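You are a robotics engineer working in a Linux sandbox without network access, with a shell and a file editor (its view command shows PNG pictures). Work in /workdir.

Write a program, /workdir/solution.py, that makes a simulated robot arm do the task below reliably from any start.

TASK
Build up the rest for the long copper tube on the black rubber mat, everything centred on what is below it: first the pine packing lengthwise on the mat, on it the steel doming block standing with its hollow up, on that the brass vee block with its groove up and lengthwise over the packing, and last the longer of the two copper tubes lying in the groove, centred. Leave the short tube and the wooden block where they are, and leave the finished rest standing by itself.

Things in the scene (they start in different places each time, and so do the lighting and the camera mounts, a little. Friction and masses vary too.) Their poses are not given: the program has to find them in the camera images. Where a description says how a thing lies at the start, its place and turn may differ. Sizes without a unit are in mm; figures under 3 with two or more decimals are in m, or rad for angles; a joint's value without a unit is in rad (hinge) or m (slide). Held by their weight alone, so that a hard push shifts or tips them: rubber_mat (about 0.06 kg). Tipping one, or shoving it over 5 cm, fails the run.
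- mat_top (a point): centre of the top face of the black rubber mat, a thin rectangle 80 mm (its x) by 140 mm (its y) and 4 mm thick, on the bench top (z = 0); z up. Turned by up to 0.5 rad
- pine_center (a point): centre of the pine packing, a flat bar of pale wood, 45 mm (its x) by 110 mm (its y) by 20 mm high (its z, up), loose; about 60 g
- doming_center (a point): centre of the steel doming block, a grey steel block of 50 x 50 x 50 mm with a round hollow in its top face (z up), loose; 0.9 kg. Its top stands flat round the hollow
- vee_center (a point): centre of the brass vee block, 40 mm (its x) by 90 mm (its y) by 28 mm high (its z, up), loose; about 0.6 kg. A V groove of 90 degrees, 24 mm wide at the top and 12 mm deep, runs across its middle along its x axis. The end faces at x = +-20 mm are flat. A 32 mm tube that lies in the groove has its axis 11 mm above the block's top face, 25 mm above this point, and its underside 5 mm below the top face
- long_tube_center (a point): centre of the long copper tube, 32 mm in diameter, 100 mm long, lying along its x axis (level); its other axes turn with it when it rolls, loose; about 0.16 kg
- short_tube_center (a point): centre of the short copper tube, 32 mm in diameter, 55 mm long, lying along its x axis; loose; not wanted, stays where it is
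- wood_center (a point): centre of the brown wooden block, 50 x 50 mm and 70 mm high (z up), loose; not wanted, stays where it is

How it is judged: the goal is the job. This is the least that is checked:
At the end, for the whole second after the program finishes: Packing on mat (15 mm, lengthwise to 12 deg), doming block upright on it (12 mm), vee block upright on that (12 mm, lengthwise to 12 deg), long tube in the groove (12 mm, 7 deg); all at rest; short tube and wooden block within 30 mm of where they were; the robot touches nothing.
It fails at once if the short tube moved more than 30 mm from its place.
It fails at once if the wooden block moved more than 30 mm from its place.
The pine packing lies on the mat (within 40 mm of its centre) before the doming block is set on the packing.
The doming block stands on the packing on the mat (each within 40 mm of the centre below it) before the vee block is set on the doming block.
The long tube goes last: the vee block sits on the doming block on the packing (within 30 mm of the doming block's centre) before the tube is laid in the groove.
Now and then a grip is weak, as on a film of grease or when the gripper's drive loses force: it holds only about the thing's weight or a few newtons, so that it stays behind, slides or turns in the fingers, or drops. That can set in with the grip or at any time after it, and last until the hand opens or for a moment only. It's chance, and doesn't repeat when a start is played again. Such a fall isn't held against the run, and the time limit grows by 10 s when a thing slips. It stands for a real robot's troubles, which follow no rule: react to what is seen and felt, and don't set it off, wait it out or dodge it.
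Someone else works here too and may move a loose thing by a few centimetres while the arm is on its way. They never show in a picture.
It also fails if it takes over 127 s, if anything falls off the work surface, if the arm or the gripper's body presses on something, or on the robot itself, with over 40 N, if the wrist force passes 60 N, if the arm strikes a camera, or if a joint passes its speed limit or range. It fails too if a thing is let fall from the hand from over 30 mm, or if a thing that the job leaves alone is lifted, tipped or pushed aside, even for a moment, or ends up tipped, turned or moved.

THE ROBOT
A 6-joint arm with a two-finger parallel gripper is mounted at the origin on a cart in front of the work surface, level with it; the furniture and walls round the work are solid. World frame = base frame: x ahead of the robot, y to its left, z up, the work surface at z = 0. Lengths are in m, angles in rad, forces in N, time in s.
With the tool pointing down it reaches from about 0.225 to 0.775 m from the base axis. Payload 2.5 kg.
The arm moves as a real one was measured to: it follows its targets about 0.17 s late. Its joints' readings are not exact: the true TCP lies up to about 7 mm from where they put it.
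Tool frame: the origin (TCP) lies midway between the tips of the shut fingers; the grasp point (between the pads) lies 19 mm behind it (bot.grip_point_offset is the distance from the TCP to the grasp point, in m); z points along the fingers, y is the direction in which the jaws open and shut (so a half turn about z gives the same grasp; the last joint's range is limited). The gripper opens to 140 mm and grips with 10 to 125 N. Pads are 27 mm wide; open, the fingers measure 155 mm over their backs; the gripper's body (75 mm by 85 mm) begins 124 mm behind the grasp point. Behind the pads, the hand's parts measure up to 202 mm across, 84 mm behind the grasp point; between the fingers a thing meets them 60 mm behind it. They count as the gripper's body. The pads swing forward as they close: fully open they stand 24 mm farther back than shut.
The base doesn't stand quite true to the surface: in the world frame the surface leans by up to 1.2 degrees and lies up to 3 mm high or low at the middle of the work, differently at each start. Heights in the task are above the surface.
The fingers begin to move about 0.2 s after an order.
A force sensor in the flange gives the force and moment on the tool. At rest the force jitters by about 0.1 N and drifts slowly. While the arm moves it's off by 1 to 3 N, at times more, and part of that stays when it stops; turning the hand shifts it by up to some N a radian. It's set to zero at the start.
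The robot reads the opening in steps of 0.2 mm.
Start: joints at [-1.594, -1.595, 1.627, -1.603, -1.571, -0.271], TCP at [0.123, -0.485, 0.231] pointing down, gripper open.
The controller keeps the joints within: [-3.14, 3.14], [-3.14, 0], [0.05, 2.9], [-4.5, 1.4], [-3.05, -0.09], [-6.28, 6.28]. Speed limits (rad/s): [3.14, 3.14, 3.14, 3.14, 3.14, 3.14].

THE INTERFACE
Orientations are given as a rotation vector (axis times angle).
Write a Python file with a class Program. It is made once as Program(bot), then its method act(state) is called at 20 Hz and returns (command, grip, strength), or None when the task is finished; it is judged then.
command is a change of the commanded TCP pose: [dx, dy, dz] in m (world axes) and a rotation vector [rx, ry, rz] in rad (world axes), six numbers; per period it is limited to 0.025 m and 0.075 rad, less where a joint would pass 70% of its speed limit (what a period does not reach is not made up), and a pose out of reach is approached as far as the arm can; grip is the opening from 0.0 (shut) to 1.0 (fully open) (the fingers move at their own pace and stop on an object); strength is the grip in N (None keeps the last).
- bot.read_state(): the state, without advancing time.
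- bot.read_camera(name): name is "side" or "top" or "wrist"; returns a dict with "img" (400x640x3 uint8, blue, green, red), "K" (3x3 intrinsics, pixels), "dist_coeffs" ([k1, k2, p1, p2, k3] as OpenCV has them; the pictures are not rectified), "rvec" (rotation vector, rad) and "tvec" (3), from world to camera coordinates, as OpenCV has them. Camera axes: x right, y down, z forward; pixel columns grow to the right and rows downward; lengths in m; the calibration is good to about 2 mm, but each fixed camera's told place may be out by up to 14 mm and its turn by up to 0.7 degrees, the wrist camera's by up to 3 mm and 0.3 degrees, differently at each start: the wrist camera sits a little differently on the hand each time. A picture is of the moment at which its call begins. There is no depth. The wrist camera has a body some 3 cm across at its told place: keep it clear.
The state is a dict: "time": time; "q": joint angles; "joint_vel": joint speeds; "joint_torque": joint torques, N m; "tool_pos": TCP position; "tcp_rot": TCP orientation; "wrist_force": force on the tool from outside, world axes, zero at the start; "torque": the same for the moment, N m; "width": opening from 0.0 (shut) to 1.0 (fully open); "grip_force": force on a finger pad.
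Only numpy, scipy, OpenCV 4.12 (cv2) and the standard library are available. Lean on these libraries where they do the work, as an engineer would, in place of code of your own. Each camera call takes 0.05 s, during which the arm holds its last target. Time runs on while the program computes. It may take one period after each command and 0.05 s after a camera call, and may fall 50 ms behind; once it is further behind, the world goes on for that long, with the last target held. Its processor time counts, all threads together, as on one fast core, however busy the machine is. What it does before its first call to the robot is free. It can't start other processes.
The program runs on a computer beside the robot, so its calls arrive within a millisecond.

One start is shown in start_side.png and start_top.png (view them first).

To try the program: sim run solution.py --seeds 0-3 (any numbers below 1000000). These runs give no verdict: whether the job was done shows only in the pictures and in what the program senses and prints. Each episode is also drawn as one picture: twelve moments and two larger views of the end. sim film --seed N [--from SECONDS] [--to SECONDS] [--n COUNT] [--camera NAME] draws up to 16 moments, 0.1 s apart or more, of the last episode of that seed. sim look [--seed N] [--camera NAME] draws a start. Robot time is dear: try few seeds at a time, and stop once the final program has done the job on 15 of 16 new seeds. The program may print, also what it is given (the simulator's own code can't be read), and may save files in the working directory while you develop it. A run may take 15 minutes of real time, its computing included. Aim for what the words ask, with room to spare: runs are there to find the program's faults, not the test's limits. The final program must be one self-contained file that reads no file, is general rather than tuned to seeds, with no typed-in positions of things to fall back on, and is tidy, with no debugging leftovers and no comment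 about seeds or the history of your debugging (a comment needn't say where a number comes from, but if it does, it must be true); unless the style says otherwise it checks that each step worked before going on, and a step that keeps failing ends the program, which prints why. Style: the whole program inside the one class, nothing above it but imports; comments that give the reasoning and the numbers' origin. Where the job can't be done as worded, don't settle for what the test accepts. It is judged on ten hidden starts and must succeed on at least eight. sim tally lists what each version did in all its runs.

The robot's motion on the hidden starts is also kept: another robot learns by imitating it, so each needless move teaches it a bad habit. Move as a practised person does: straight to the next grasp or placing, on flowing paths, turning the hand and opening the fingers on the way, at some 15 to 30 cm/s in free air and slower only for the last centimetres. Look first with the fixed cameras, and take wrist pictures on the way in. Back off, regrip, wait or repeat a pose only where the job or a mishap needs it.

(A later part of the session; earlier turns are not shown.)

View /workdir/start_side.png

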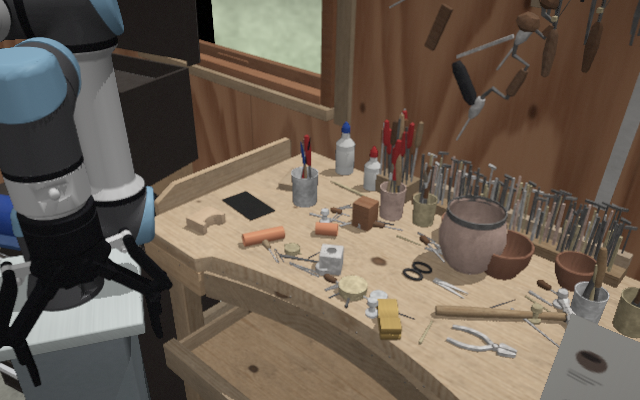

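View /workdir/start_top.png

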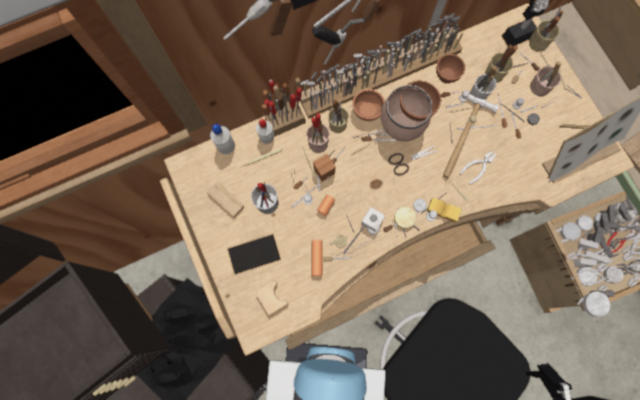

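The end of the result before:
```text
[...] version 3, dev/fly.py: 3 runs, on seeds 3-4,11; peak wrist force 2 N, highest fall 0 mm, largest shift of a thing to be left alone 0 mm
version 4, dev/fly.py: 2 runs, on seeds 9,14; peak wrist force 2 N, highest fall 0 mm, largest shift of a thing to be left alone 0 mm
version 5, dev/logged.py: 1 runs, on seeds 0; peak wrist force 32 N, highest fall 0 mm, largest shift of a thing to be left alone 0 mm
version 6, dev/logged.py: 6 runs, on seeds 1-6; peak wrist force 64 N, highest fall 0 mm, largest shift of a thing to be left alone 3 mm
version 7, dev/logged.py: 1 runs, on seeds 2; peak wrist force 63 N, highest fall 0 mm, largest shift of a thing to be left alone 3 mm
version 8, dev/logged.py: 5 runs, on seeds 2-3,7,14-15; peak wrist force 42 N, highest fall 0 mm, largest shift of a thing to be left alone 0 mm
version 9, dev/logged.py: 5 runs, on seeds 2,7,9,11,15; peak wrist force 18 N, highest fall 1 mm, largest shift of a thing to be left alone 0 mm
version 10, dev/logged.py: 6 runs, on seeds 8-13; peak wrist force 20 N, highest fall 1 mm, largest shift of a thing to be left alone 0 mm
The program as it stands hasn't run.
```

```bash
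cd /workdir && cat -n solution.py | sed -n '703,820p'; cat dev/show.py
```

```bash
cd /workdir && python3 - <<'E'
import pickle,cv2,numpy as np
ims=[]
for s in (16,21,45,25):
    d=pickle.load(open(f'data/s{s}.pkl','rb'))
    ims.append(np.hstack([cv2.resize(d[c]['img'],None,fx=1.4,fy=1.4) for c in ('top','side')]))
cv2.imwrite('pics/c.png',np.vstack(ims))
E
```

View /workdir/pics/c.png

```text
   703	            # The force reading wanders by a few N, so a touch is a rise over the last half second.
   704	            if lowering and self.forces[-1] - min(self.forces) > (2.5 if carrying and above < 0.0045 else 6):
   705	                self.target[2], self.climb = self.state["tool_pos"][2], 0.0
   706	                return True
   707	            if lowering and self.target[2] - goal[2] < (-0.045 if carrying else 0.0005):
   708	                return False
   709	            waited += dt * (left < 0.001 and not lowering)
   710	            if waited > 2.0:
   711	                raise self.Mishap("no clear view of the goal")
   712	            yield self.command()
   713	
   714	    # ------------------------------------------------------------------ geometry
   715	
   716	    @staticmethod
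   717	    def ramp(value, zero, one):
   718	        """Soft threshold: 0 at `zero`, 1 at `one`."""
   719	        return np.clip((value - zero) / (one - zero), 0, 1)
   720	
   721	    @staticmethod
   722	    def wrap(angle, period):
   723	        return (angle + period / 2) % period - period / 2
   724	
   725	    @staticmethod
   726	    def to_world(pose, points):
   727	        """Points of a body whose pose is (x, y, z, yaw) or (x, y, z, yaw, pitch)."""
   728	        pitch = pose[4] if len(pose) > 4 else 0.0
   729	        turn = cv2.Rodrigues(np.array([0, 0, pose[3]]))[0] @ cv2.Rodrigues(np.array([0, pitch, 0.0]))[0]
   730	        return np.asarray(points) @ turn.T + pose[:3]
   731	
   732	    def corners(self, name):
   733	        """Points round a thing's centre whose convex hull is its shape."""
   734	        half = np.array(self.SIZE[name]) / 2
   735	        if "tube" in name:
   736	            return half * [(x, np.cos(a), np.sin(a)) for x in (1, -1) for a in np.arange(20) * np.pi / 10]
   737	        signs = np.array([(x, y, z) for x in (1, -1) for y in (1, -1) for z in (1, -1)])
   738	        if name == "mat":
   739	            return signs * (half - [self.BLEED, self.BLEED, 0])
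   740	        return np.vstack([signs * (half - self.CHAMFER[name] * cut) for cut in 1 - np.eye(3)])
   741	
   742	    def pad_retreat(self, opening):
   743	        """The pads swing back 24 mm on an arc; the power is fitted to wrist pictures."""
   744	        return 0.024 * (max(opening, 0) / self.FULL_OPENING) ** 2.5
   745	
   746	    # ------------------------------------------------------------------- pictures
   747	
   748	    def picture(self, camera):
   749	        state = self.bot.read_state()
   750	        raw = self.bot.read_camera(camera)
   751	        turn = Rotation.from_rotvec(np.ravel(raw["rvec"])).as_matrix()
   752	        view = SimpleNamespace(
   753	            camera=camera, img=raw["img"], K=np.array(raw["K"]), k1=np.ravel(raw["dist_coeffs"])[0],
   754	            turn=turn, place=-turn.T @ np.ravel(raw["tvec"]), hand=self.hand_pose(state),
   755	            free=np.ones(raw["img"].shape[:2], np.uint8),
   756	            # Pictures taken on the move may be smeared: this is the error of an edge, in pixels.
   757	            blur=np.hypot(1, np.linalg.norm(state["joint_vel"]) / 0.4))
   758	        # The bench is most of what is warm-coloured; its brighter part is the colour reference.
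   759	        sample = self.colour(view.img[::6, ::6]).reshape(-1, 3)
   760	        wood = sample[(abs(sample[:, 1] - 0.14) < 0.09) & (abs(sample[:, 2] - 0.25) < 0.13)]
   761	        wood = wood if len(wood) else sample
   762	        view.bench = np.median(wood[wood[:, 0] >= np.percentile(wood[:, 0], 60)], axis=0)
   763	        if camera == "wrist":
   764	            view.place = view.place + self.to_world([0, 0, 0, view.hand[3]], self.mount_error)
   765	            self.hide_fingers(view, state["width"] * self.FULL_OPENING)
   766	        return view
   767	
   768	    @staticmethod
   769	    def hand_pose(state):
   770	        """The TCP as (x, y, z, yaw); the yaw is the heading of the side that bears the camera."""
   771	        x_axis = Rotation.from_rotvec(state["tcp_rot"]).as_matrix()[:, 0]
   772	        return np.r_[state["tool_pos"], np.arctan2(x_axis[1], x_axis[0])]
   773	
   774	    @staticmethod
   775	    def project(view, points):
   776	        """Pixels of world points. Of the distortion terms these lenses have only k1."""
   777	        p = (points - view.place) @ view.turn.T
   778	        n = p[..., :2] / np.maximum(p[..., 2:], 0.01)
   779	        n = n * (1 + view.k1 * np.minimum((n ** 2).sum(-1, keepdims=True), 3))
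   780	        return n * np.diag(view.K)[:2] + view.K[:2, 2]
   781	
   782	    @staticmethod
   783	    def colour(pixels):
   784	        """Log brightness, redness and yellowness. A shadow changes only the first."""
   785	        mix = np.float32([[1 / 3, 1 / 3, 1 / 3], [0, -1, 1], [-1, 1, 0]])
   786	        # The cameras compress values over 200; undoing that keeps sunlit wood as red as shaded wood.
   787	        value = pixels.astype(np.float32)
   788	        return np.log(value + 0.015 * np.maximum(value - 200, 0) ** 2 + 8) @ mix.T
   789	
   790	    def sample(self, view, pixels):
   791	        """Colour relative to the bench at these pixels, and whether each is in plain sight."""
   792	        pixels = pixels.astype(np.float32)
   793	        img = cv2.remap(view.img, pixels, None, cv2.INTER_LINEAR, borderMode=cv2.BORDER_REPLICATE)
   794	        return self.colour(img) - view.bench, np.float32(cv2.remap(view.free, pixels, None, cv2.INTER_NEAREST))
   795	
   796	    def hide_fingers(self, view, opening):
   797	        """Masks the hand. Its outline, in pixels from each fingertip, is read off wrist pictures."""
   798	        for side in (1, -1):
   799	            tip = [0.012, -side * opening / 2, self.pad_retreat(opening)]
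   800	            u, v = self.project(view, self.to_world(view.hand, tip))
   801	            middle = self.project(view, view.hand[:3])[0]
   802	            gap = abs(u - middle)
   803	            outline = [(gap - 2, v - 3), (gap + 14, v - 3), (gap + 48, v + 30), (gap + 125, v + 40),
   804	                       (310, 400), (0, 400), (0, 362), (min(gap, 55) - 4, 362), (gap - 4, v + 42)]
   805	            cv2.fillPoly(view.free, [np.int32([(middle + side * a, b) for a, b in outline])], 0)
   806	
   807	    def hide(self, view, name, pose):
   808	        """Masks a thing that stands between the camera and what is looked for."""
   809	        hull = cv2.convexHull(np.int32(self.project(view, self.to_world(pose, self.corners(name)))))
   810	        cv2.fillPoly(view.free, [hull], 0)
   811	        cv2.polylines(view.free, [hull], True, 0, 7)
   812	
   813	    def calibrate_wrist(self):
   814	        """Finds the camera's true place on the hand from where the open fingertips show."""
   815	        view = self.picture("wrist")
   816	        grey = self.colour(view.img)[..., 0]
   817	        # A point on each pad's inner edge, 8 mm behind the front corner, and that corner.
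   818	        model = self.to_world(view.hand, [[x, y, 0.024] for y in (0.07, -0.07) for x in (0.0038, 0.0118)])
   819	        seen = []
   820	        for inward, (edge, corner) in zip((1, -1), np.int32(self.project(view, model)).reshape(2, 2, 2)):
import sys
exec(open('dev/tfit.py').read().split("if __name__")[0].replace("open('dev/part_head.py').read()+open('dev/part_see.py').read()","open('solution.py').read()"))
import glob
sys.path.insert(0,'/workdir/dev')
from lg import load
if __name__=='__main__':
    s=sys.argv[1]; t0,t1=float(sys.argv[2]),float(sys.argv[3]); L,P=load(s); p=Program(None)
    if 'f' in sys.argv[4]:
      for k,t,n,g,r in L['fits']:
        if t0<=t<=t1: print(f'{t:.2f}',n,P[k].hand.round(3),'None' if r is None else f'{(r.pose*1e3).round(1)} sight {r.in_sight:.2f} match {r.matched:.2f}')
    if 's' in sys.argv[4]:
      for st,tg,op,ih in L['steps']:
        if t0<=st['time']<=t1: print(f"{st['time']:.2f}",(st['tool_pos']*1e3).round(1),(tg*1e3).round(1),f"w {st['width']*140:.1f} g {st['grip_force']:.1f}",st['wrist_force'].round(1),st['torque'].round(2),'' if ih is None else (ih*1e3).round(1))
    if 'p' in sys.argv[4]:
      V=[v for v in P if t0<=v.time<=t1]; V=[V[int(i)] for i in np.linspace(0,len(V)-1,min(20,len(V)))]; ims=[]
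      for v in V:
        im=v.img.copy(); im[v.free==0,0]=np.minimum(im[v.free==0,0].astype(int)+50,255)
        for k,t,n,g,r in L['fits']:
            if k==v.n and r:
                a,e=p.edge_pieces(v,n,r.pose)[:2]
                for m in p.project(v,p.to_world(r.pose,(a+e)/2)): cv2.circle(im,tuple(np.int32(np.round(m)).tolist()),1,(0,255,0) if r.matched>.7 else (0,0,255),-1)
        im=im[20:380,130:540].copy(); cv2.putText(im,f'{v.time:.2f}',(5,20),0,.7,(255,0,0),2); ims.append(im)
      while len(ims)%5: ims.append(ims[0]*0)
      cv2.imwrite('pics/c.png',np.vstack([np.hstack(ims[i:i+5]) for i in range(0,len(ims),5)]))
```

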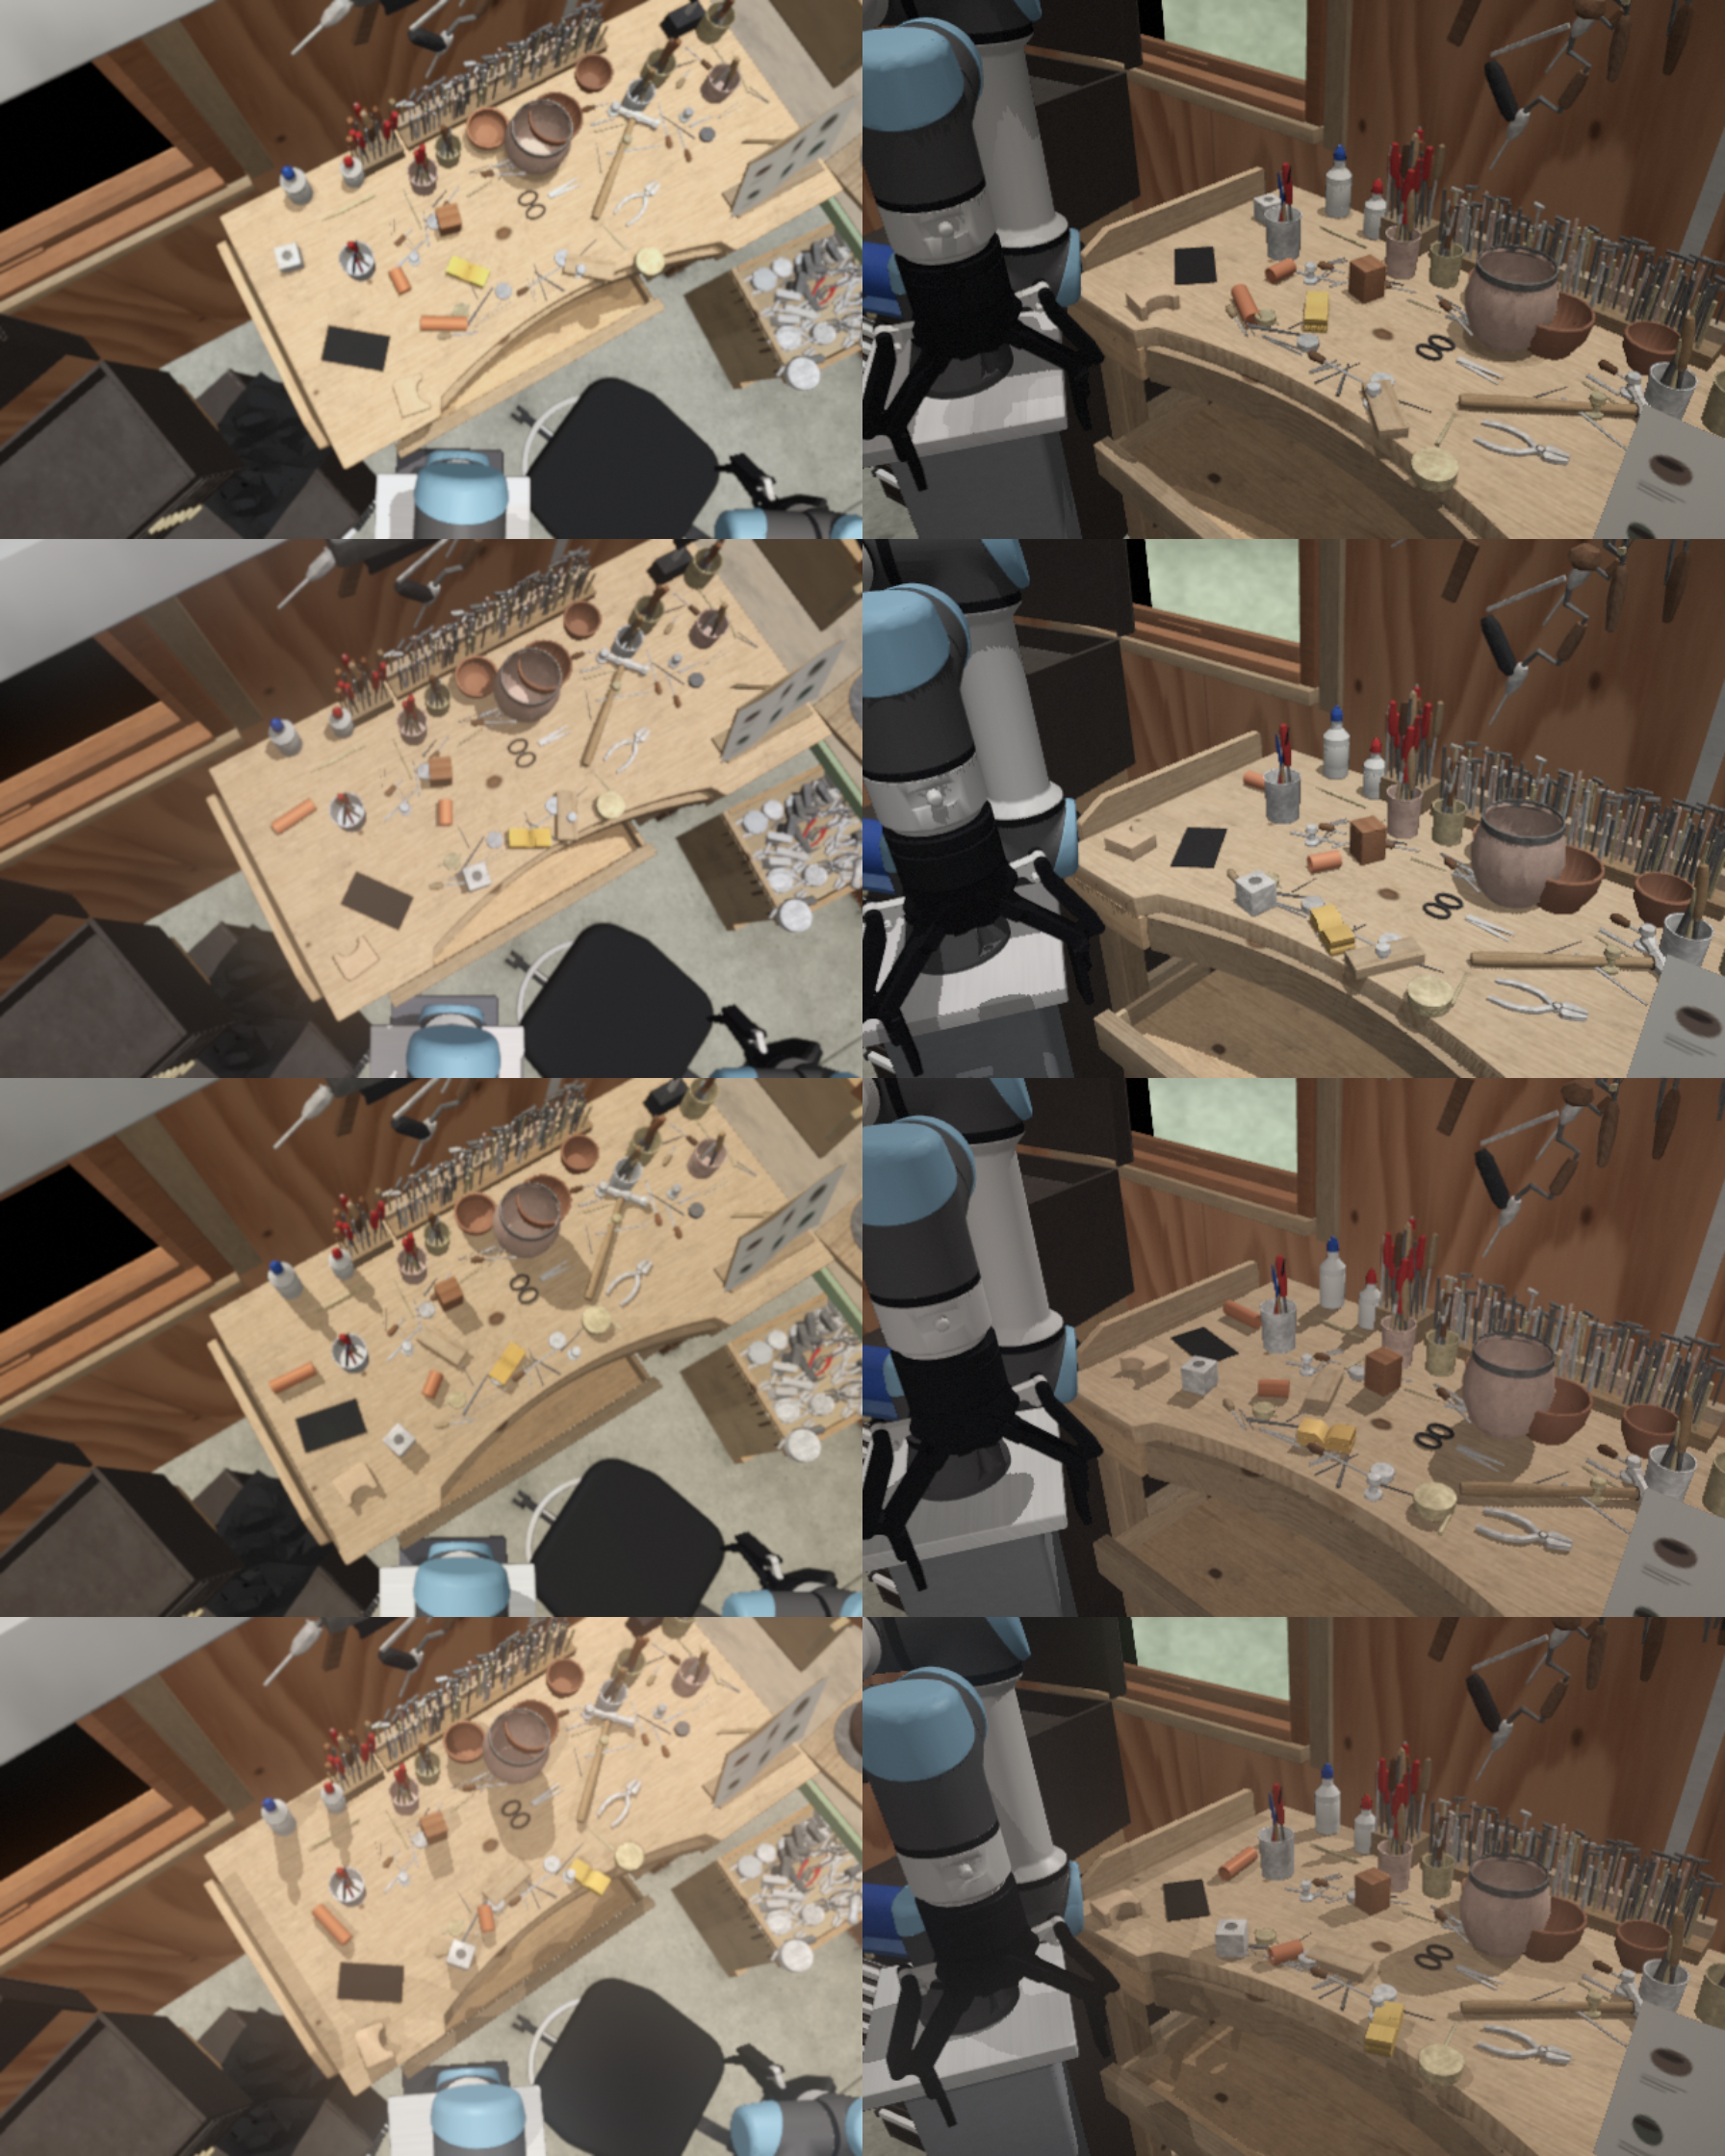

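```bash
cd /workdir && cat > dev/tside.py <<'E'
import sys; sys.argv+=['']*4
exec(open('dev/tmap.py').read().split("if __name__=='__main__':\n  ims")[0])
ims=[]
for s in eval(sys.argv[1]):
    d=pickle.load(open(f'data/s{s}.pkl','rb')); p=Program(Bot()); p.bot.st=d['state']; p.bot.c=d; v=p.picture('top'); w=p.picture('side'); o=''
    w.camera='top'
    for n in ('mat','doming block','vee block','long tube','short tube','wooden block'):
        sc,q=p.search_bench(v,n); p.hide(v,n,q)
    R=[]
    for k in range(5):
        sc,q=p.search_bench(v,'packing'); p.hide(v,'packing',q)
        s2,q2=p.search(w,'packing',q[:3],0.035,q[3]+np.arange(-1,2)*.1,0.002)
        f=p.fit(w,'packing',q2,p.SPREAD) if q2 is not None else None
        R.append((sc,s2,f.strength if f else 0,f.matched if f else 0,q,q2))
    print(s,' | '.join(f'({r[4][0]:.2f},{r[4][1]:.2f}) {r[0]:.2f} {r[1]:.2f} {r[2]:.2f}' for r in R))
E
OMP_NUM_THREADS=1 python3 dev/tside.py "range(48)"
```

```text
0 (0.55,-0.03) 0.68 0.71 0.61 | (0.78,0.28) 0.48 0.29 0.30 | (0.80,0.16) 0.38 0.18 0.34 | (0.31,0.09) 0.37 0.32 0.47 | (0.66,-0.29) 0.36 0.27 0.33
1 (0.67,0.03) 0.71 0.54 0.66 | (0.75,0.32) 0.47 0.10 0.29 | (0.49,-0.13) 0.44 0.47 0.43 | (0.32,0.13) 0.41 0.41 0.43 | (0.78,0.18) 0.40 0.20 0.29
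2 (0.65,0.01) 0.76 0.72 0.60 | (0.72,-0.09) 0.37 0.35 0.34 | (0.79,-0.11) 0.38 0.29 0.32 | (0.73,-0.38) 0.37 0.41 0.38 | (0.79,0.13) 0.37 0.14 0.34
3 (0.57,0.34) 0.71 0.30 0.47 | (0.57,-0.29) 0.46 0.36 0.37 | (0.52,-0.35) 0.38 0.23 0.43 | (0.71,0.46) 0.38 0.03 0.45 | (0.80,0.15) 0.38 0.20 0.34
4 (0.59,-0.20) 0.65 0.53 0.55 | (0.76,0.29) 0.45 0.41 0.37 | (0.78,0.17) 0.40 0.20 0.44 | (0.60,-0.32) 0.39 0.46 0.39 | (0.80,0.00) 0.38 0.38 0.49
5 (0.61,-0.21) 0.66 0.72 0.64 | (0.76,0.29) 0.47 0.45 0.36 | (0.50,-0.14) 0.43 0.62 0.50 | (0.67,0.15) 0.41 0.20 0.35 | (0.28,0.09) 0.40 0.22 0.48
6 (0.53,-0.06) 0.68 0.78 0.66 | (0.79,0.16) 0.46 0.24 0.32 | (0.77,0.28) 0.44 0.47 0.38 | (0.51,-0.15) 0.40 0.43 0.39 | (0.73,-0.38) 0.36 0.34 0.35
7 (0.59,0.37) 0.64 0.26 0.55 | (0.27,0.16) 0.45 0.27 0.33 | (0.52,-0.34) 0.44 0.23 0.44 | (0.80,0.17) 0.41 0.18 0.34 | (0.73,-0.37) 0.39 0.48 0.31
8 (0.66,-0.28) 0.77 0.75 0.67 | (0.77,0.28) 0.51 0.32 0.23 | (0.34,0.07) 0.45 0.40 0.25 | (0.73,-0.38) 0.38 0.44 0.26 | (0.80,0.16) 0.37 0.20 0.35
9 (0.62,-0.07) 0.65 0.71 0.58 | (0.78,0.30) 0.50 0.32 0.40 | (0.80,0.17) 0.49 0.18 0.38 | (0.60,-0.26) 0.42 0.36 0.38 | (0.29,0.12) 0.38 0.39 0.29
10 (0.58,-0.21) 0.72 0.68 0.53 | (0.31,0.12) 0.42 0.20 0.25 | (0.79,0.17) 0.40 0.19 0.31 | (0.52,-0.33) 0.39 0.30 0.35 | (0.72,-0.37) 0.38 0.36 0.27
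11 (0.63,-0.08) 0.63 0.71 0.54 | (0.68,0.21) 0.54 0.36 0.24 | (0.75,0.29) 0.52 0.59 0.42 | (0.79,0.15) 0.47 0.20 0.24 | (0.69,-0.10) 0.41 0.51 0.54
12 (0.61,0.38) 0.74 0.17 0.45 | (0.57,-0.27) 0.41 0.38 0.35 | (0.80,0.17) 0.41 0.19 0.41 | (0.52,-0.33) 0.40 0.23 0.43 | (0.73,-0.37) 0.39 0.43 0.31
13 (0.70,-0.01) 0.72 0.78 0.70 | (0.81,0.17) 0.43 0.16 0.41 | (0.79,0.30) 0.39 0.39 0.31 | (0.69,-0.27) 0.39 0.42 0.31 | (0.42,0.45) 0.38 0.14 0.37
14 (0.57,0.41) 0.73 0.50 0.61 | (0.34,0.11) 0.43 0.19 0.29 | (0.53,-0.32) 0.40 0.27 0.39 | (0.79,0.18) 0.38 0.23 0.44 | (0.73,-0.36) 0.37 0.36 0.28
15 (0.47,0.07) 0.70 0.67 0.66 | (0.76,0.30) 0.52 0.33 0.32 | (0.31,0.08) 0.48 0.35 0.28 | (0.79,0.17) 0.39 0.17 0.38 | (0.51,-0.33) 0.38 0.20 0.45
16 (0.76,0.28) 0.50 0.38 0.36 | (0.32,0.10) 0.43 0.24 0.36 | (0.60,-0.31) 0.42 0.48 0.65 | (0.51,-0.37) 0.41 0.19 0.40 | (0.79,-0.02) 0.39 0.32 0.50
17 (0.43,0.11) 0.68 0.77 0.65 | (0.78,0.17) 0.48 0.22 0.29 | (0.27,0.10) 0.46 0.25 0.25 | (0.76,0.30) 0.43 0.44 0.34 | (0.78,-0.18) 0.35 0.27 0.49
18 (0.64,-0.19) 0.73 0.82 0.64 | (0.77,0.29) 0.40 0.37 0.24 | (0.78,0.19) 0.39 0.27 0.30 | (0.60,-0.11) 0.37 0.41 0.31 | (0.29,-0.03) 0.37 0.21 0.44
19 (0.44,0.06) 0.66 0.78 0.62 | (0.80,0.18) 0.40 0.18 0.30 | (0.78,0.31) 0.37 0.39 0.30 | (0.30,0.13) 0.37 0.40 0.34 | (0.68,-0.26) 0.36 0.35 0.25
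20 (0.57,-0.03) 0.64 0.65 0.49 | (0.76,0.30) 0.45 0.33 0.27 | (0.73,-0.39) 0.41 0.34 0.31 | (0.35,0.26) 0.40 0.23 0.26 | (0.80,0.14) 0.40 0.23 0.33
21 (0.78,0.31) 0.50 0.05 0.30 | (0.61,-0.25) 0.46 0.52 0.63 | (0.28,0.27) 0.45 0.28 0.39 | (0.53,-0.33) 0.45 0.26 0.50 | (0.81,0.18) 0.40 0.13 0.41
22 (0.42,-0.05) 0.59 0.76 0.70 | (0.76,0.29) 0.51 0.30 0.25 | (0.52,-0.34) 0.49 0.23 0.33 | (0.50,-0.15) 0.48 0.58 0.43 | (0.31,0.18) 0.40 0.32 0.23
23 (0.56,0.33) 0.70 0.78 0.60 | (0.27,0.25) 0.55 0.42 0.36 | (0.74,0.26) 0.55 0.44 0.37 | (0.38,-0.01) 0.46 0.41 0.31 | (0.27,0.07) 0.46 0.38 0.30
24 (0.60,-0.11) 0.67 0.66 0.73 | (0.76,0.31) 0.52 0.29 0.32 | (0.78,0.19) 0.47 0.29 0.32 | (0.39,0.46) 0.44 0.12 0.35 | (0.32,-0.17) 0.40 0.16 0.32
25 (0.58,-0.13) 0.55 0.72 0.53 | (0.66,0.34) 0.50 0.19 0.31 | (0.77,0.16) 0.49 0.27 0.36 | (0.58,0.45) 0.48 0.48 0.38 | (0.27,0.09) 0.47 0.49 0.24
26 (0.56,-0.13) 0.62 0.78 0.67 | (0.76,0.29) 0.44 0.25 0.25 | (0.57,-0.26) 0.40 0.30 0.29 | (0.31,-0.04) 0.40 0.24 0.27 | (0.30,0.06) 0.40 0.43 0.26
27 (0.58,-0.31) 0.65 0.69 0.55 | (0.77,0.30) 0.54 0.38 0.35 | (0.52,-0.34) 0.51 0.41 0.55 | (0.80,0.16) 0.44 0.18 0.30 | (0.40,0.08) 0.40 0.40 0.27
28 (0.66,-0.18) 0.63 0.74 0.65 | (0.76,0.32) 0.52 0.14 0.29 | (0.79,0.19) 0.40 0.27 0.45 | (0.27,0.24) 0.38 0.22 0.24 | (0.51,-0.33) 0.38 0.21 0.43
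29 (0.56,0.02) 0.67 0.77 0.63 | (0.78,0.17) 0.40 0.28 0.31 | (0.52,-0.34) 0.37 0.28 0.36 | (0.67,-0.27) 0.36 0.38 0.26 | (0.28,0.20) 0.36 0.52 0.45
30 (0.45,-0.02) 0.67 0.64 0.55 | (0.68,0.46) 0.44 0.08 0.42 | (0.50,-0.34) 0.41 0.25 0.40 | (0.65,0.14) 0.39 0.18 0.29 | (0.55,-0.47) 0.38 0.25 0.19
31 (0.63,0.37) 0.68 0.13 0.43 | (0.79,0.30) 0.53 0.13 0.26 | (0.62,-0.32) 0.40 0.47 0.42 | (0.30,0.08) 0.39 0.27 0.33 | (0.28,0.22) 0.38 0.20 0.16
32 (0.54,0.01) 0.67 0.70 0.65 | (0.38,0.08) 0.45 0.25 0.39 | (0.40,0.47) 0.45 0.12 0.38 | (0.53,-0.32) 0.44 0.24 0.38 | (0.34,-0.18) 0.42 0.15 0.22
33 (0.66,-0.03) 0.61 0.58 0.59 | (0.80,-0.22) 0.53 0.51 0.33 | (0.76,0.30) 0.48 0.31 0.31 | (0.71,0.47) 0.47 0.05 0.39 | (0.80,0.15) 0.42 0.16 0.30
34 (0.52,-0.10) 0.65 0.69 0.60 | (0.76,0.28) 0.51 0.50 0.34 | (0.28,0.11) 0.44 0.23 0.32 | (0.51,-0.35) 0.42 0.19 0.33 | (0.58,-0.28) 0.41 0.39 0.34
35 (0.55,-0.07) 0.61 0.73 0.54 | (0.77,0.28) 0.47 0.26 0.28 | (0.72,-0.37) 0.35 0.34 0.33 | (0.80,0.17) 0.34 0.21 0.38 | (0.73,-0.25) 0.34 0.31 0.28
36 (0.54,0.35) 0.63 0.73 0.70 | (0.78,0.16) 0.47 0.23 0.35 | (0.76,0.28) 0.47 0.31 0.32 | (0.58,-0.27) 0.39 0.41 0.30 | (0.39,0.12) 0.39 0.28 0.33
37 (0.57,-0.15) 0.64 0.72 0.65 | (0.78,0.29) 0.47 0.36 0.33 | (0.55,-0.32) 0.40 0.34 0.30 | (0.81,0.15) 0.35 0.18 0.42 | (0.68,-0.28) 0.34 0.44 0.35
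38 (0.49,0.31) 0.75 0.78 0.79 | (0.52,-0.34) 0.61 0.20 0.44 | (0.78,0.29) 0.48 0.31 0.23 | (0.78,-0.09) 0.44 0.44 0.37 | (0.51,-0.14) 0.44 0.50 0.49
39 (0.50,0.06) 0.71 0.76 0.64 | (0.29,0.10) 0.51 0.44 0.35 | (0.78,0.28) 0.44 0.27 0.31 | (0.34,-0.06) 0.43 0.22 0.32 | (0.80,0.16) 0.40 0.21 0.42
40 (0.43,-0.04) 0.65 0.53 0.63 | (0.74,0.27) 0.50 0.39 0.40 | (0.52,-0.34) 0.42 0.17 0.36 | (0.81,-0.07) 0.41 0.27 0.36 | (0.35,-0.00) 0.40 0.28 0.45
41 (0.53,-0.06) 0.73 0.56 0.59 | (0.53,-0.33) 0.40 0.23 0.35 | (0.78,0.17) 0.38 0.20 0.22 | (0.55,-0.46) 0.38 0.22 0.29 | (0.76,0.29) 0.37 0.50 0.39
42 (0.60,-0.02) 0.75 0.61 0.68 | (0.80,0.16) 0.53 0.15 0.37 | (0.78,0.28) 0.50 0.22 0.36 | (0.28,0.08) 0.43 0.44 0.36 | (0.73,-0.39) 0.38 0.35 0.34
43 (0.50,-0.00) 0.63 0.80 0.67 | (0.27,0.08) 0.44 0.16 0.39 | (0.68,-0.27) 0.42 0.41 0.33 | (0.79,0.17) 0.41 0.25 0.29 | (0.45,0.09) 0.37 0.31 0.30
44 (0.61,-0.14) 0.59 0.63 0.56 | (0.56,-0.36) 0.51 0.21 0.25 | (0.63,0.45) 0.46 0.09 0.23 | (0.80,0.17) 0.46 0.25 0.28 | (0.68,-0.36) 0.44 0.25 0.24
45 (0.70,0.23) 0.51 0.36 0.37 | (0.63,0.01) 0.51 0.59 0.54 | (0.76,-0.28) 0.49 0.34 0.34 | (0.79,0.28) 0.46 0.13 0.40 | (0.29,0.24) 0.46 0.32 0.33
46 (0.53,0.11) 0.78 0.74 0.69 | (0.41,-0.02) 0.45 0.27 0.36 | (0.32,0.07) 0.43 0.43 0.28 | (0.53,-0.34) 0.42 0.27 0.39 | (0.77,0.28) 0.42 0.44 0.32
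47 (0.56,-0.14) 0.57 0.77 0.61 | (0.78,0.31) 0.45 0.28 0.31 | (0.32,0.18) 0.43 0.28 0.30 | (0.64,-0.30) 0.39 0.43 0.34 | (0.53,-0.33) 0.37 0.21 0.42
```

```bash
cd /workdir && cat > /tmp/e.py <<'E'
import sys; sys.path.insert(0,'dev'); from ed import rep
rep('''        """Searches the part of the bench within the arm's reach (0.775 m), and a little beyond."""
        yaws = np.arange(0, self.symmetry(name), np.pi / 24)
        return self.search(view, name, [0.54, 0, self.SIZE[name][2] / 2], (0.27, 0.47), yaws, 0.003)
''','''        """Best (score, pose) of a thing anywhere ahead of the robot, in a picture from the top camera."""
        yaws = np.arange(0, self.symmetry(name), np.pi / 24)
        area = ([0.54, 0, self.SIZE[name][2] / 2], (0.27, 0.47), yaws, 0.003)
        if name != "packing":
            return self.search(view, name, *area)
        # From above, shadows and scraps can look as much like pine as the pine does, so the side
        # camera has half the say. The two cameras' errors add up to some 35 mm.
        side = self.picture("side")
        view = SimpleNamespace(**{**vars(view), "free": view.free.copy()})
        best = (0.0, None)
        for _ in range(5):
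            score, pose = self.search(view, name, *area)
            # The side camera gives 0.8 at most, so this and all weaker candidates cannot win.
            if (score + 0.8) / 2 < best[0] or pose is None:
                break
            self.hide(view, name, pose)
            face, guess = self.search(side, name, pose[:3], 0.035, pose[3] + np.array([-0.1, 0, 0.1]), 0.002)
            edges = face and self.fit(side, name, guess, self.SPREAD)
            total = score / 2 + (face + (edges.strength if edges else 0)) / 4
            best = max(best, (total, pose), key=lambda find: find[0])
        return best
''')
rep('''        within[rim:-rim, rim:-rim] = 1
''','''        within[rim:-rim, rim:-rim] = 1
        # Nothing is sought beyond the arm's reach.
        within[np.hypot(*np.meshgrid(origin[0] + step * np.arange(columns), origin[1] + step * np.arange(rows))) > 0.785] = 0
''')
rep('''            grey = 1 if view.camera == "top" else''','''            grey = 1 if view.camera != "wrist" else''')
rep('''        lit = ramp(light, -0.6, -0.3) if view.camera == "top" else''','''        lit = ramp(light, -0.6, -0.3) if view.camera != "wrist" else''')
rep('''        return ramp(red, 0.1, 0.18) * ramp(yellow, -0.06, 0.0)''','''        reddish = ramp(red, 0.05, 0.12) if name == "wooden block" else ramp(red, 0.1, 0.18)
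        return reddish * ramp(yellow, -0.06, 0.0)''')
E
python3 /tmp/e.py; cat > dev/ttop.py <<'E'
import sys; sys.argv+=['']*4
exec(open('dev/tmap.py').read().split("if __name__=='__main__':\n  ims")[0])
for s in eval(sys.argv[1]):
    d=pickle.load(open(f'data/s{s}.pkl','rb')); p=Program(Bot()); p.bot.st=d['state']; p.bot.c=d; v=p.picture('top'); o=''; T=0
    for n in p.SIZE:
        t=time.time(); sc,q=p.search_bench(v,n); T+=time.time()-t; p.hide(v,n,q); s2,q2=p.search_bench(v,n); o+=f' {n[:5]} {sc:.2f}/{s2:.2f} ({q[0]:.2f},{q[1]:.2f})'
    print(s,o,f'{T:.2f}s')
E
OMP_NUM_THREADS=1 python3 dev/ttop.py "range(48)"
```

```text
0  mat 0.90/0.42 (0.44,0.15) packi 0.67/0.38 (0.55,-0.03) domin 0.92/0.61 (0.55,-0.19) vee b 0.90/0.00 (0.60,0.40) long  0.91/0.53 (0.68,-0.14) short 0.97/0.72 (0.62,0.07) woode 0.77/0.38 (0.75,0.03) 0.70s
1  mat 0.89/0.42 (0.38,0.24) packi 0.65/0.50 (0.67,0.03) domin 0.95/0.63 (0.43,-0.06) vee b 0.89/0.00 (0.65,-0.25) long  0.92/0.53 (0.55,0.35) short 0.98/0.68 (0.55,0.04) woode 0.68/0.22 (0.78,-0.02) 0.76s
2  mat 0.91/0.41 (0.46,0.23) packi 0.71/0.39 (0.65,0.01) domin 0.95/0.64 (0.51,0.06) vee b 0.87/0.00 (0.59,-0.09) long  0.90/0.53 (0.56,0.39) short 0.94/0.47 (0.70,0.14) woode 0.82/0.30 (0.74,0.04) 0.72s
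3  mat 0.89/0.42 (0.47,0.15) packi 0.55/0.41 (0.57,0.34) domin 0.95/0.63 (0.45,-0.04) vee b 0.87/0.00 (0.66,0.03) long  0.90/0.52 (0.56,-0.09) short 0.97/0.74 (0.55,0.02) woode 0.76/0.56 (0.76,-0.03) 1.08s
4  mat 0.90/0.42 (0.45,0.15) packi 0.60/0.41 (0.59,-0.20) domin 0.90/0.59 (0.65,0.01) vee b 0.88/0.00 (0.51,-0.04) long  0.80/0.47 (0.48,0.32) short 0.90/0.66 (0.57,0.06) woode 0.82/0.38 (0.66,0.12) 0.86s
5  mat 0.89/0.41 (0.48,0.25) packi 0.67/0.53 (0.61,-0.21) domin 0.95/0.60 (0.43,-0.07) vee b 0.91/0.00 (0.61,0.33) long  0.78/0.50 (0.63,-0.03) short 0.97/0.75 (0.55,0.05) woode 0.76/0.53 (0.77,-0.02) 0.72s
6  mat 0.89/0.41 (0.45,0.14) packi 0.70/0.40 (0.53,-0.06) domin 0.94/0.61 (0.58,0.33) vee b 0.82/0.00 (0.64,-0.22) long  0.69/0.43 (0.70,0.06) short 0.80/0.38 (0.58,0.04) woode 0.54/0.54 (0.78,-0.04) 0.80s
7  mat 0.91/0.42 (0.43,0.26) packi 0.52/0.42 (0.59,0.37) domin 0.93/0.62 (0.55,-0.15) vee b 0.87/0.00 (0.45,0.08) long  0.90/0.53 (0.60,-0.34) short 0.97/0.77 (0.60,0.03) woode 0.73/0.37 (0.74,-0.02) 1.07s
8  mat 0.90/0.41 (0.47,0.27) packi 0.74/0.44 (0.66,-0.28) domin 0.95/0.59 (0.55,0.36) vee b 0.89/0.00 (0.57,-0.06) long  0.85/0.53 (0.43,0.05) short 0.97/0.77 (0.58,0.05) woode 0.77/0.56 (0.71,-0.03) 0.66s
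9  mat 0.90/0.41 (0.41,0.23) packi 0.65/0.39 (0.62,-0.07) domin 0.93/0.61 (0.69,0.06) vee b 0.88/0.00 (0.62,0.36) long  0.79/0.45 (0.51,0.04) short 0.87/0.47 (0.59,0.09) woode 0.78/0.43 (0.78,0.00) 0.68s
10  mat 0.88/0.42 (0.45,0.13) packi 0.66/0.40 (0.58,-0.21) domin 0.95/0.64 (0.43,-0.06) vee b 0.91/0.00 (0.56,0.38) long  0.89/0.46 (0.61,-0.09) short 0.92/0.49 (0.52,0.01) woode 0.80/0.30 (0.69,0.02) 0.79s
11  mat 0.89/0.41 (0.41,0.24) packi 0.63/0.47 (0.63,-0.08) domin 0.95/0.62 (0.42,0.04) vee b 0.88/0.00 (0.59,0.37) long  0.89/0.54 (0.66,-0.22) short 0.97/0.73 (0.54,0.03) woode 0.73/0.55 (0.72,0.01) 0.96s
12  mat 0.88/0.41 (0.46,0.28) packi 0.53/0.41 (0.61,0.38) domin 0.96/0.61 (0.53,0.14) vee b 0.88/0.00 (0.65,-0.09) long  0.90/0.53 (0.66,-0.18) short 0.96/0.65 (0.61,0.01) woode 0.78/0.29 (0.73,0.01) 1.05s
13  mat 0.89/0.41 (0.46,0.17) packi 0.73/0.39 (0.70,-0.01) domin 0.94/0.62 (0.59,0.34) vee b 0.88/0.00 (0.63,-0.11) long  0.91/0.54 (0.44,-0.01) short 0.98/0.11 (0.56,0.07) woode 0.23/0.21 (0.49,0.47) 0.69s
14  mat 0.90/0.41 (0.46,0.21) packi 0.64/0.36 (0.57,0.41) domin 0.92/0.59 (0.63,-0.29) vee b 0.90/0.00 (0.56,-0.01) long  0.89/0.52 (0.49,0.02) short 0.96/0.75 (0.59,0.08) woode 0.74/0.31 (0.75,0.05) 0.73s
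15  mat 0.87/0.42 (0.49,0.27) packi 0.68/0.42 (0.47,0.07) domin 0.84/0.58 (0.62,-0.25) vee b 0.87/0.00 (0.64,0.33) long  0.83/0.49 (0.60,-0.10) short 0.93/0.52 (0.59,0.05) woode 0.80/0.35 (0.71,0.07) 0.72s
16  mat 0.90/0.41 (0.40,0.21) packi 0.49/0.37 (0.60,-0.31) domin 0.94/0.60 (0.59,0.36) vee b 0.89/0.00 (0.58,-0.04) long  0.88/0.51 (0.46,0.02) short 0.96/0.55 (0.55,0.12) woode 0.81/0.55 (0.69,0.01) 1.09s
17  mat 0.90/0.41 (0.44,0.27) packi 0.69/0.35 (0.43,0.11) domin 0.94/0.67 (0.59,0.36) vee b 0.88/0.00 (0.52,-0.26) long  0.89/0.51 (0.52,-0.09) short 0.97/0.73 (0.52,0.04) woode 0.76/0.23 (0.73,0.03) 0.78s
18  mat 0.89/0.41 (0.44,0.27) packi 0.73/0.37 (0.64,-0.19) domin 0.96/0.62 (0.45,0.06) vee b 0.91/0.00 (0.59,0.36) long  0.87/0.54 (0.66,-0.05) short 0.98/0.78 (0.57,0.03) woode 0.78/0.40 (0.74,0.04) 0.67s
19  mat 0.87/0.42 (0.47,0.29) packi 0.68/0.37 (0.44,0.06) domin 0.92/0.62 (0.64,0.34) vee b 0.88/0.00 (0.71,0.02) long  0.89/0.50 (0.54,-0.18) short 0.97/0.66 (0.47,0.14) woode 0.87/0.22 (0.61,0.06) 0.78s
20  mat 0.91/0.41 (0.49,0.26) packi 0.61/0.37 (0.57,-0.03) domin 0.91/0.59 (0.61,0.30) vee b 0.89/0.00 (0.62,-0.12) long  0.91/0.54 (0.42,0.11) short 0.97/0.78 (0.52,0.05) woode 0.74/0.55 (0.74,-0.03) 0.70s
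21  mat 0.89/0.41 (0.42,0.17) packi 0.53/0.41 (0.62,-0.25) domin 0.94/0.64 (0.47,-0.05) vee b 0.85/0.00 (0.56,-0.16) long  0.89/0.54 (0.61,0.36) short 0.97/0.48 (0.62,0.02) woode 0.82/0.14 (0.71,0.03) 1.08s
22  mat 0.91/0.41 (0.43,0.20) packi 0.66/0.50 (0.42,-0.05) domin 0.92/0.62 (0.67,-0.01) vee b 0.70/0.00 (0.57,-0.28) long  0.91/0.51 (0.55,0.39) short 0.97/0.58 (0.57,-0.01) woode 0.90/0.44 (0.59,-0.09) 0.79s
23  mat 0.91/0.41 (0.45,0.17) packi 0.70/0.47 (0.56,0.33) domin 0.93/0.62 (0.46,0.00) vee b 0.92/0.00 (0.57,-0.01) long  0.89/0.55 (0.69,-0.10) short 0.92/0.75 (0.65,0.08) woode 0.71/0.56 (0.74,-0.00) 0.77s
24  mat 0.92/0.42 (0.47,0.30) packi 0.68/0.42 (0.60,-0.11) domin 0.95/0.61 (0.45,-0.01) vee b 0.85/0.00 (0.60,-0.22) long  0.86/0.47 (0.57,0.38) short 0.87/0.75 (0.53,0.03) woode 0.71/0.40 (0.73,0.04) 0.71s
25  mat 0.89/0.41 (0.38,0.18) packi 0.61/0.47 (0.58,-0.13) domin 0.95/0.63 (0.42,-0.02) vee b 0.75/0.00 (0.57,-0.31) long  0.87/0.48 (0.51,0.26) short 0.91/0.32 (0.50,-0.08) woode 0.84/0.56 (0.70,0.02) 1.06s
26  mat 0.87/0.41 (0.40,0.25) packi 0.67/0.37 (0.56,-0.13) domin 0.96/0.64 (0.42,0.08) vee b 0.89/0.00 (0.52,0.32) long  0.89/0.52 (0.59,0.02) short 0.96/0.67 (0.54,0.07) woode 0.76/0.41 (0.76,0.01) 0.67s
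27  mat 0.90/0.41 (0.39,0.22) packi 0.64/0.49 (0.58,-0.31) domin 0.94/0.62 (0.56,0.29) vee b 0.88/0.00 (0.50,-0.03) long  0.89/0.54 (0.67,0.06) short 0.97/0.74 (0.57,0.06) woode 0.70/0.56 (0.78,-0.02) 0.84s
28  mat 0.90/0.41 (0.45,0.26) packi 0.66/0.40 (0.66,-0.18) domin 0.96/0.60 (0.42,0.04) vee b 0.88/0.00 (0.66,-0.04) long  0.89/0.53 (0.60,0.39) short 0.96/0.63 (0.57,0.03) woode 0.79/0.19 (0.73,0.05) 0.71s
29  mat 0.89/0.41 (0.38,0.18) packi 0.69/0.42 (0.56,0.02) domin 0.95/0.62 (0.62,-0.14) vee b 0.88/0.00 (0.45,0.09) long  0.91/0.52 (0.58,0.39) short 0.96/0.76 (0.69,0.15) woode 0.82/0.52 (0.73,0.03) 0.70s
30  mat 0.88/0.41 (0.39,0.16) packi 0.63/0.36 (0.45,-0.02) domin 0.89/0.60 (0.62,-0.25) vee b 0.90/0.00 (0.56,-0.06) long  0.89/0.52 (0.58,0.33) short 0.97/0.77 (0.55,0.05) woode 0.73/0.53 (0.69,0.01) 0.63s
31  mat 0.91/0.55 (0.51,0.26) packi 0.48/0.42 (0.63,0.37) domin 0.93/0.63 (0.52,-0.03) vee b 0.89/0.00 (0.66,0.02) long  0.84/0.46 (0.69,-0.21) short 0.87/0.41 (0.54,0.07) woode 0.85/0.34 (0.62,0.12) 1.06s
32  mat 0.90/0.42 (0.45,0.17) packi 0.68/0.46 (0.54,0.01) domin 0.95/0.58 (0.52,0.32) vee b 0.89/0.00 (0.56,-0.14) long  0.85/0.53 (0.54,-0.25) short 0.94/0.76 (0.45,-0.09) woode 0.80/0.31 (0.71,0.05) 0.76s
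33  mat 0.91/0.41 (0.42,0.17) packi 0.60/0.39 (0.66,-0.03) domin 0.89/0.57 (0.55,-0.27) vee b 0.89/0.00 (0.56,0.37) long  0.90/0.51 (0.48,0.05) short 0.98/0.68 (0.54,0.01) woode 0.76/0.43 (0.75,0.03) 0.85s
34  mat 0.85/0.41 (0.42,0.19) packi 0.65/0.39 (0.52,-0.10) domin 0.95/0.66 (0.53,0.32) vee b 0.85/0.00 (0.68,-0.06) long  0.82/0.42 (0.67,-0.21) short 0.83/0.25 (0.55,0.01) woode 0.78/0.52 (0.77,-0.03) 0.67s
35  mat 0.87/0.41 (0.45,0.22) packi 0.62/0.39 (0.55,-0.07) domin 0.95/0.66 (0.48,0.04) vee b 0.88/0.00 (0.57,0.35) long  0.90/0.51 (0.54,-0.30) short 0.95/0.43 (0.58,0.03) woode 0.79/0.28 (0.76,-0.02) 0.66s
36  mat 0.89/0.41 (0.48,0.19) packi 0.67/0.39 (0.54,0.35) domin 0.91/0.63 (0.66,-0.25) vee b 0.90/0.00 (0.56,-0.17) long  0.83/0.48 (0.51,-0.05) short 0.93/0.48 (0.59,0.04) woode 0.83/0.57 (0.71,0.01) 0.61s
37  mat 0.89/0.41 (0.43,0.19) packi 0.66/0.37 (0.57,-0.15) domin 0.96/0.61 (0.47,0.05) vee b 0.88/0.00 (0.71,-0.06) long  0.87/0.51 (0.60,0.39) short 0.97/0.74 (0.56,-0.02) woode 0.77/0.32 (0.75,0.02) 0.63s
38  mat 0.90/0.41 (0.52,0.11) packi 0.77/0.47 (0.49,0.31) domin 0.96/0.59 (0.44,-0.06) vee b 0.90/0.00 (0.64,-0.06) long  0.90/0.48 (0.55,-0.24) short 0.94/0.62 (0.53,-0.08) woode 0.78/0.32 (0.75,0.00) 0.68s
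39  mat 0.89/0.41 (0.49,0.26) packi 0.71/0.45 (0.50,0.06) domin 0.87/0.61 (0.56,-0.23) vee b 0.88/0.00 (0.61,-0.05) long  0.89/0.49 (0.61,0.33) short 0.94/0.47 (0.70,0.07) woode 0.83/0.54 (0.71,-0.03) 0.59s
40  mat 0.87/0.41 (0.46,0.23) packi 0.62/0.40 (0.43,-0.04) domin 0.90/0.63 (0.61,-0.25) vee b 0.87/0.00 (0.56,0.36) long  0.90/0.50 (0.53,-0.16) short 0.97/0.51 (0.52,-0.04) woode 0.77/0.52 (0.70,-0.02) 0.70s
41  mat 0.88/0.41 (0.39,0.19) packi 0.65/0.43 (0.53,-0.06) domin 0.94/0.63 (0.64,-0.07) vee b 0.60/0.00 (0.58,-0.24) long  0.92/0.50 (0.48,0.32) short 0.94/0.54 (0.57,0.06) woode 0.77/0.39 (0.70,0.00) 0.72s
42  mat 0.88/0.41 (0.46,0.24) packi 0.70/0.41 (0.60,-0.02) domin 0.96/0.61 (0.45,0.08) vee b 0.88/0.00 (0.60,-0.35) long  0.90/0.52 (0.60,0.38) short 0.95/0.53 (0.65,0.06) woode 0.78/0.57 (0.76,0.03) 0.63s
43  mat 0.90/0.41 (0.46,0.25) packi 0.68/0.39 (0.50,-0.00) domin 0.89/0.63 (0.58,-0.08) vee b 0.90/0.00 (0.54,0.36) long  0.89/0.49 (0.55,-0.19) short 0.95/0.55 (0.59,0.05) woode 0.83/0.22 (0.73,0.03) 0.63s
44  mat 0.89/0.41 (0.39,0.23) packi 0.60/0.44 (0.61,-0.14) domin 0.95/0.63 (0.50,0.14) vee b 0.91/0.00 (0.67,0.09) long  0.90/0.54 (0.52,0.30) short 0.96/0.71 (0.63,-0.02) woode 0.88/0.44 (0.58,0.06) 0.96s
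45  mat 0.90/0.41 (0.46,0.25) packi 0.54/0.45 (0.63,0.01) domin 0.96/0.62 (0.42,0.10) vee b 0.87/0.00 (0.59,-0.14) long  0.90/0.53 (0.56,0.34) short 0.98/0.75 (0.54,0.03) woode 0.70/0.55 (0.74,-0.01) 0.95s
46  mat 0.90/0.41 (0.39,0.20) packi 0.75/0.44 (0.53,0.11) domin 0.95/0.59 (0.51,0.30) vee b 0.89/0.00 (0.71,-0.01) long  0.86/0.54 (0.58,-0.24) short 0.96/0.75 (0.57,0.00) woode 0.82/0.52 (0.70,0.08) 0.63s
47  mat 0.91/0.41 (0.45,0.18) packi 0.63/0.39 (0.56,-0.14) domin 0.95/0.59 (0.55,0.06) vee b 0.91/0.00 (0.61,0.39) long  0.90/0.50 (0.72,-0.04) short 0.95/0.61 (0.66,0.13) woode 0.60/0.26 (0.78,-0.00) 0.65s
```

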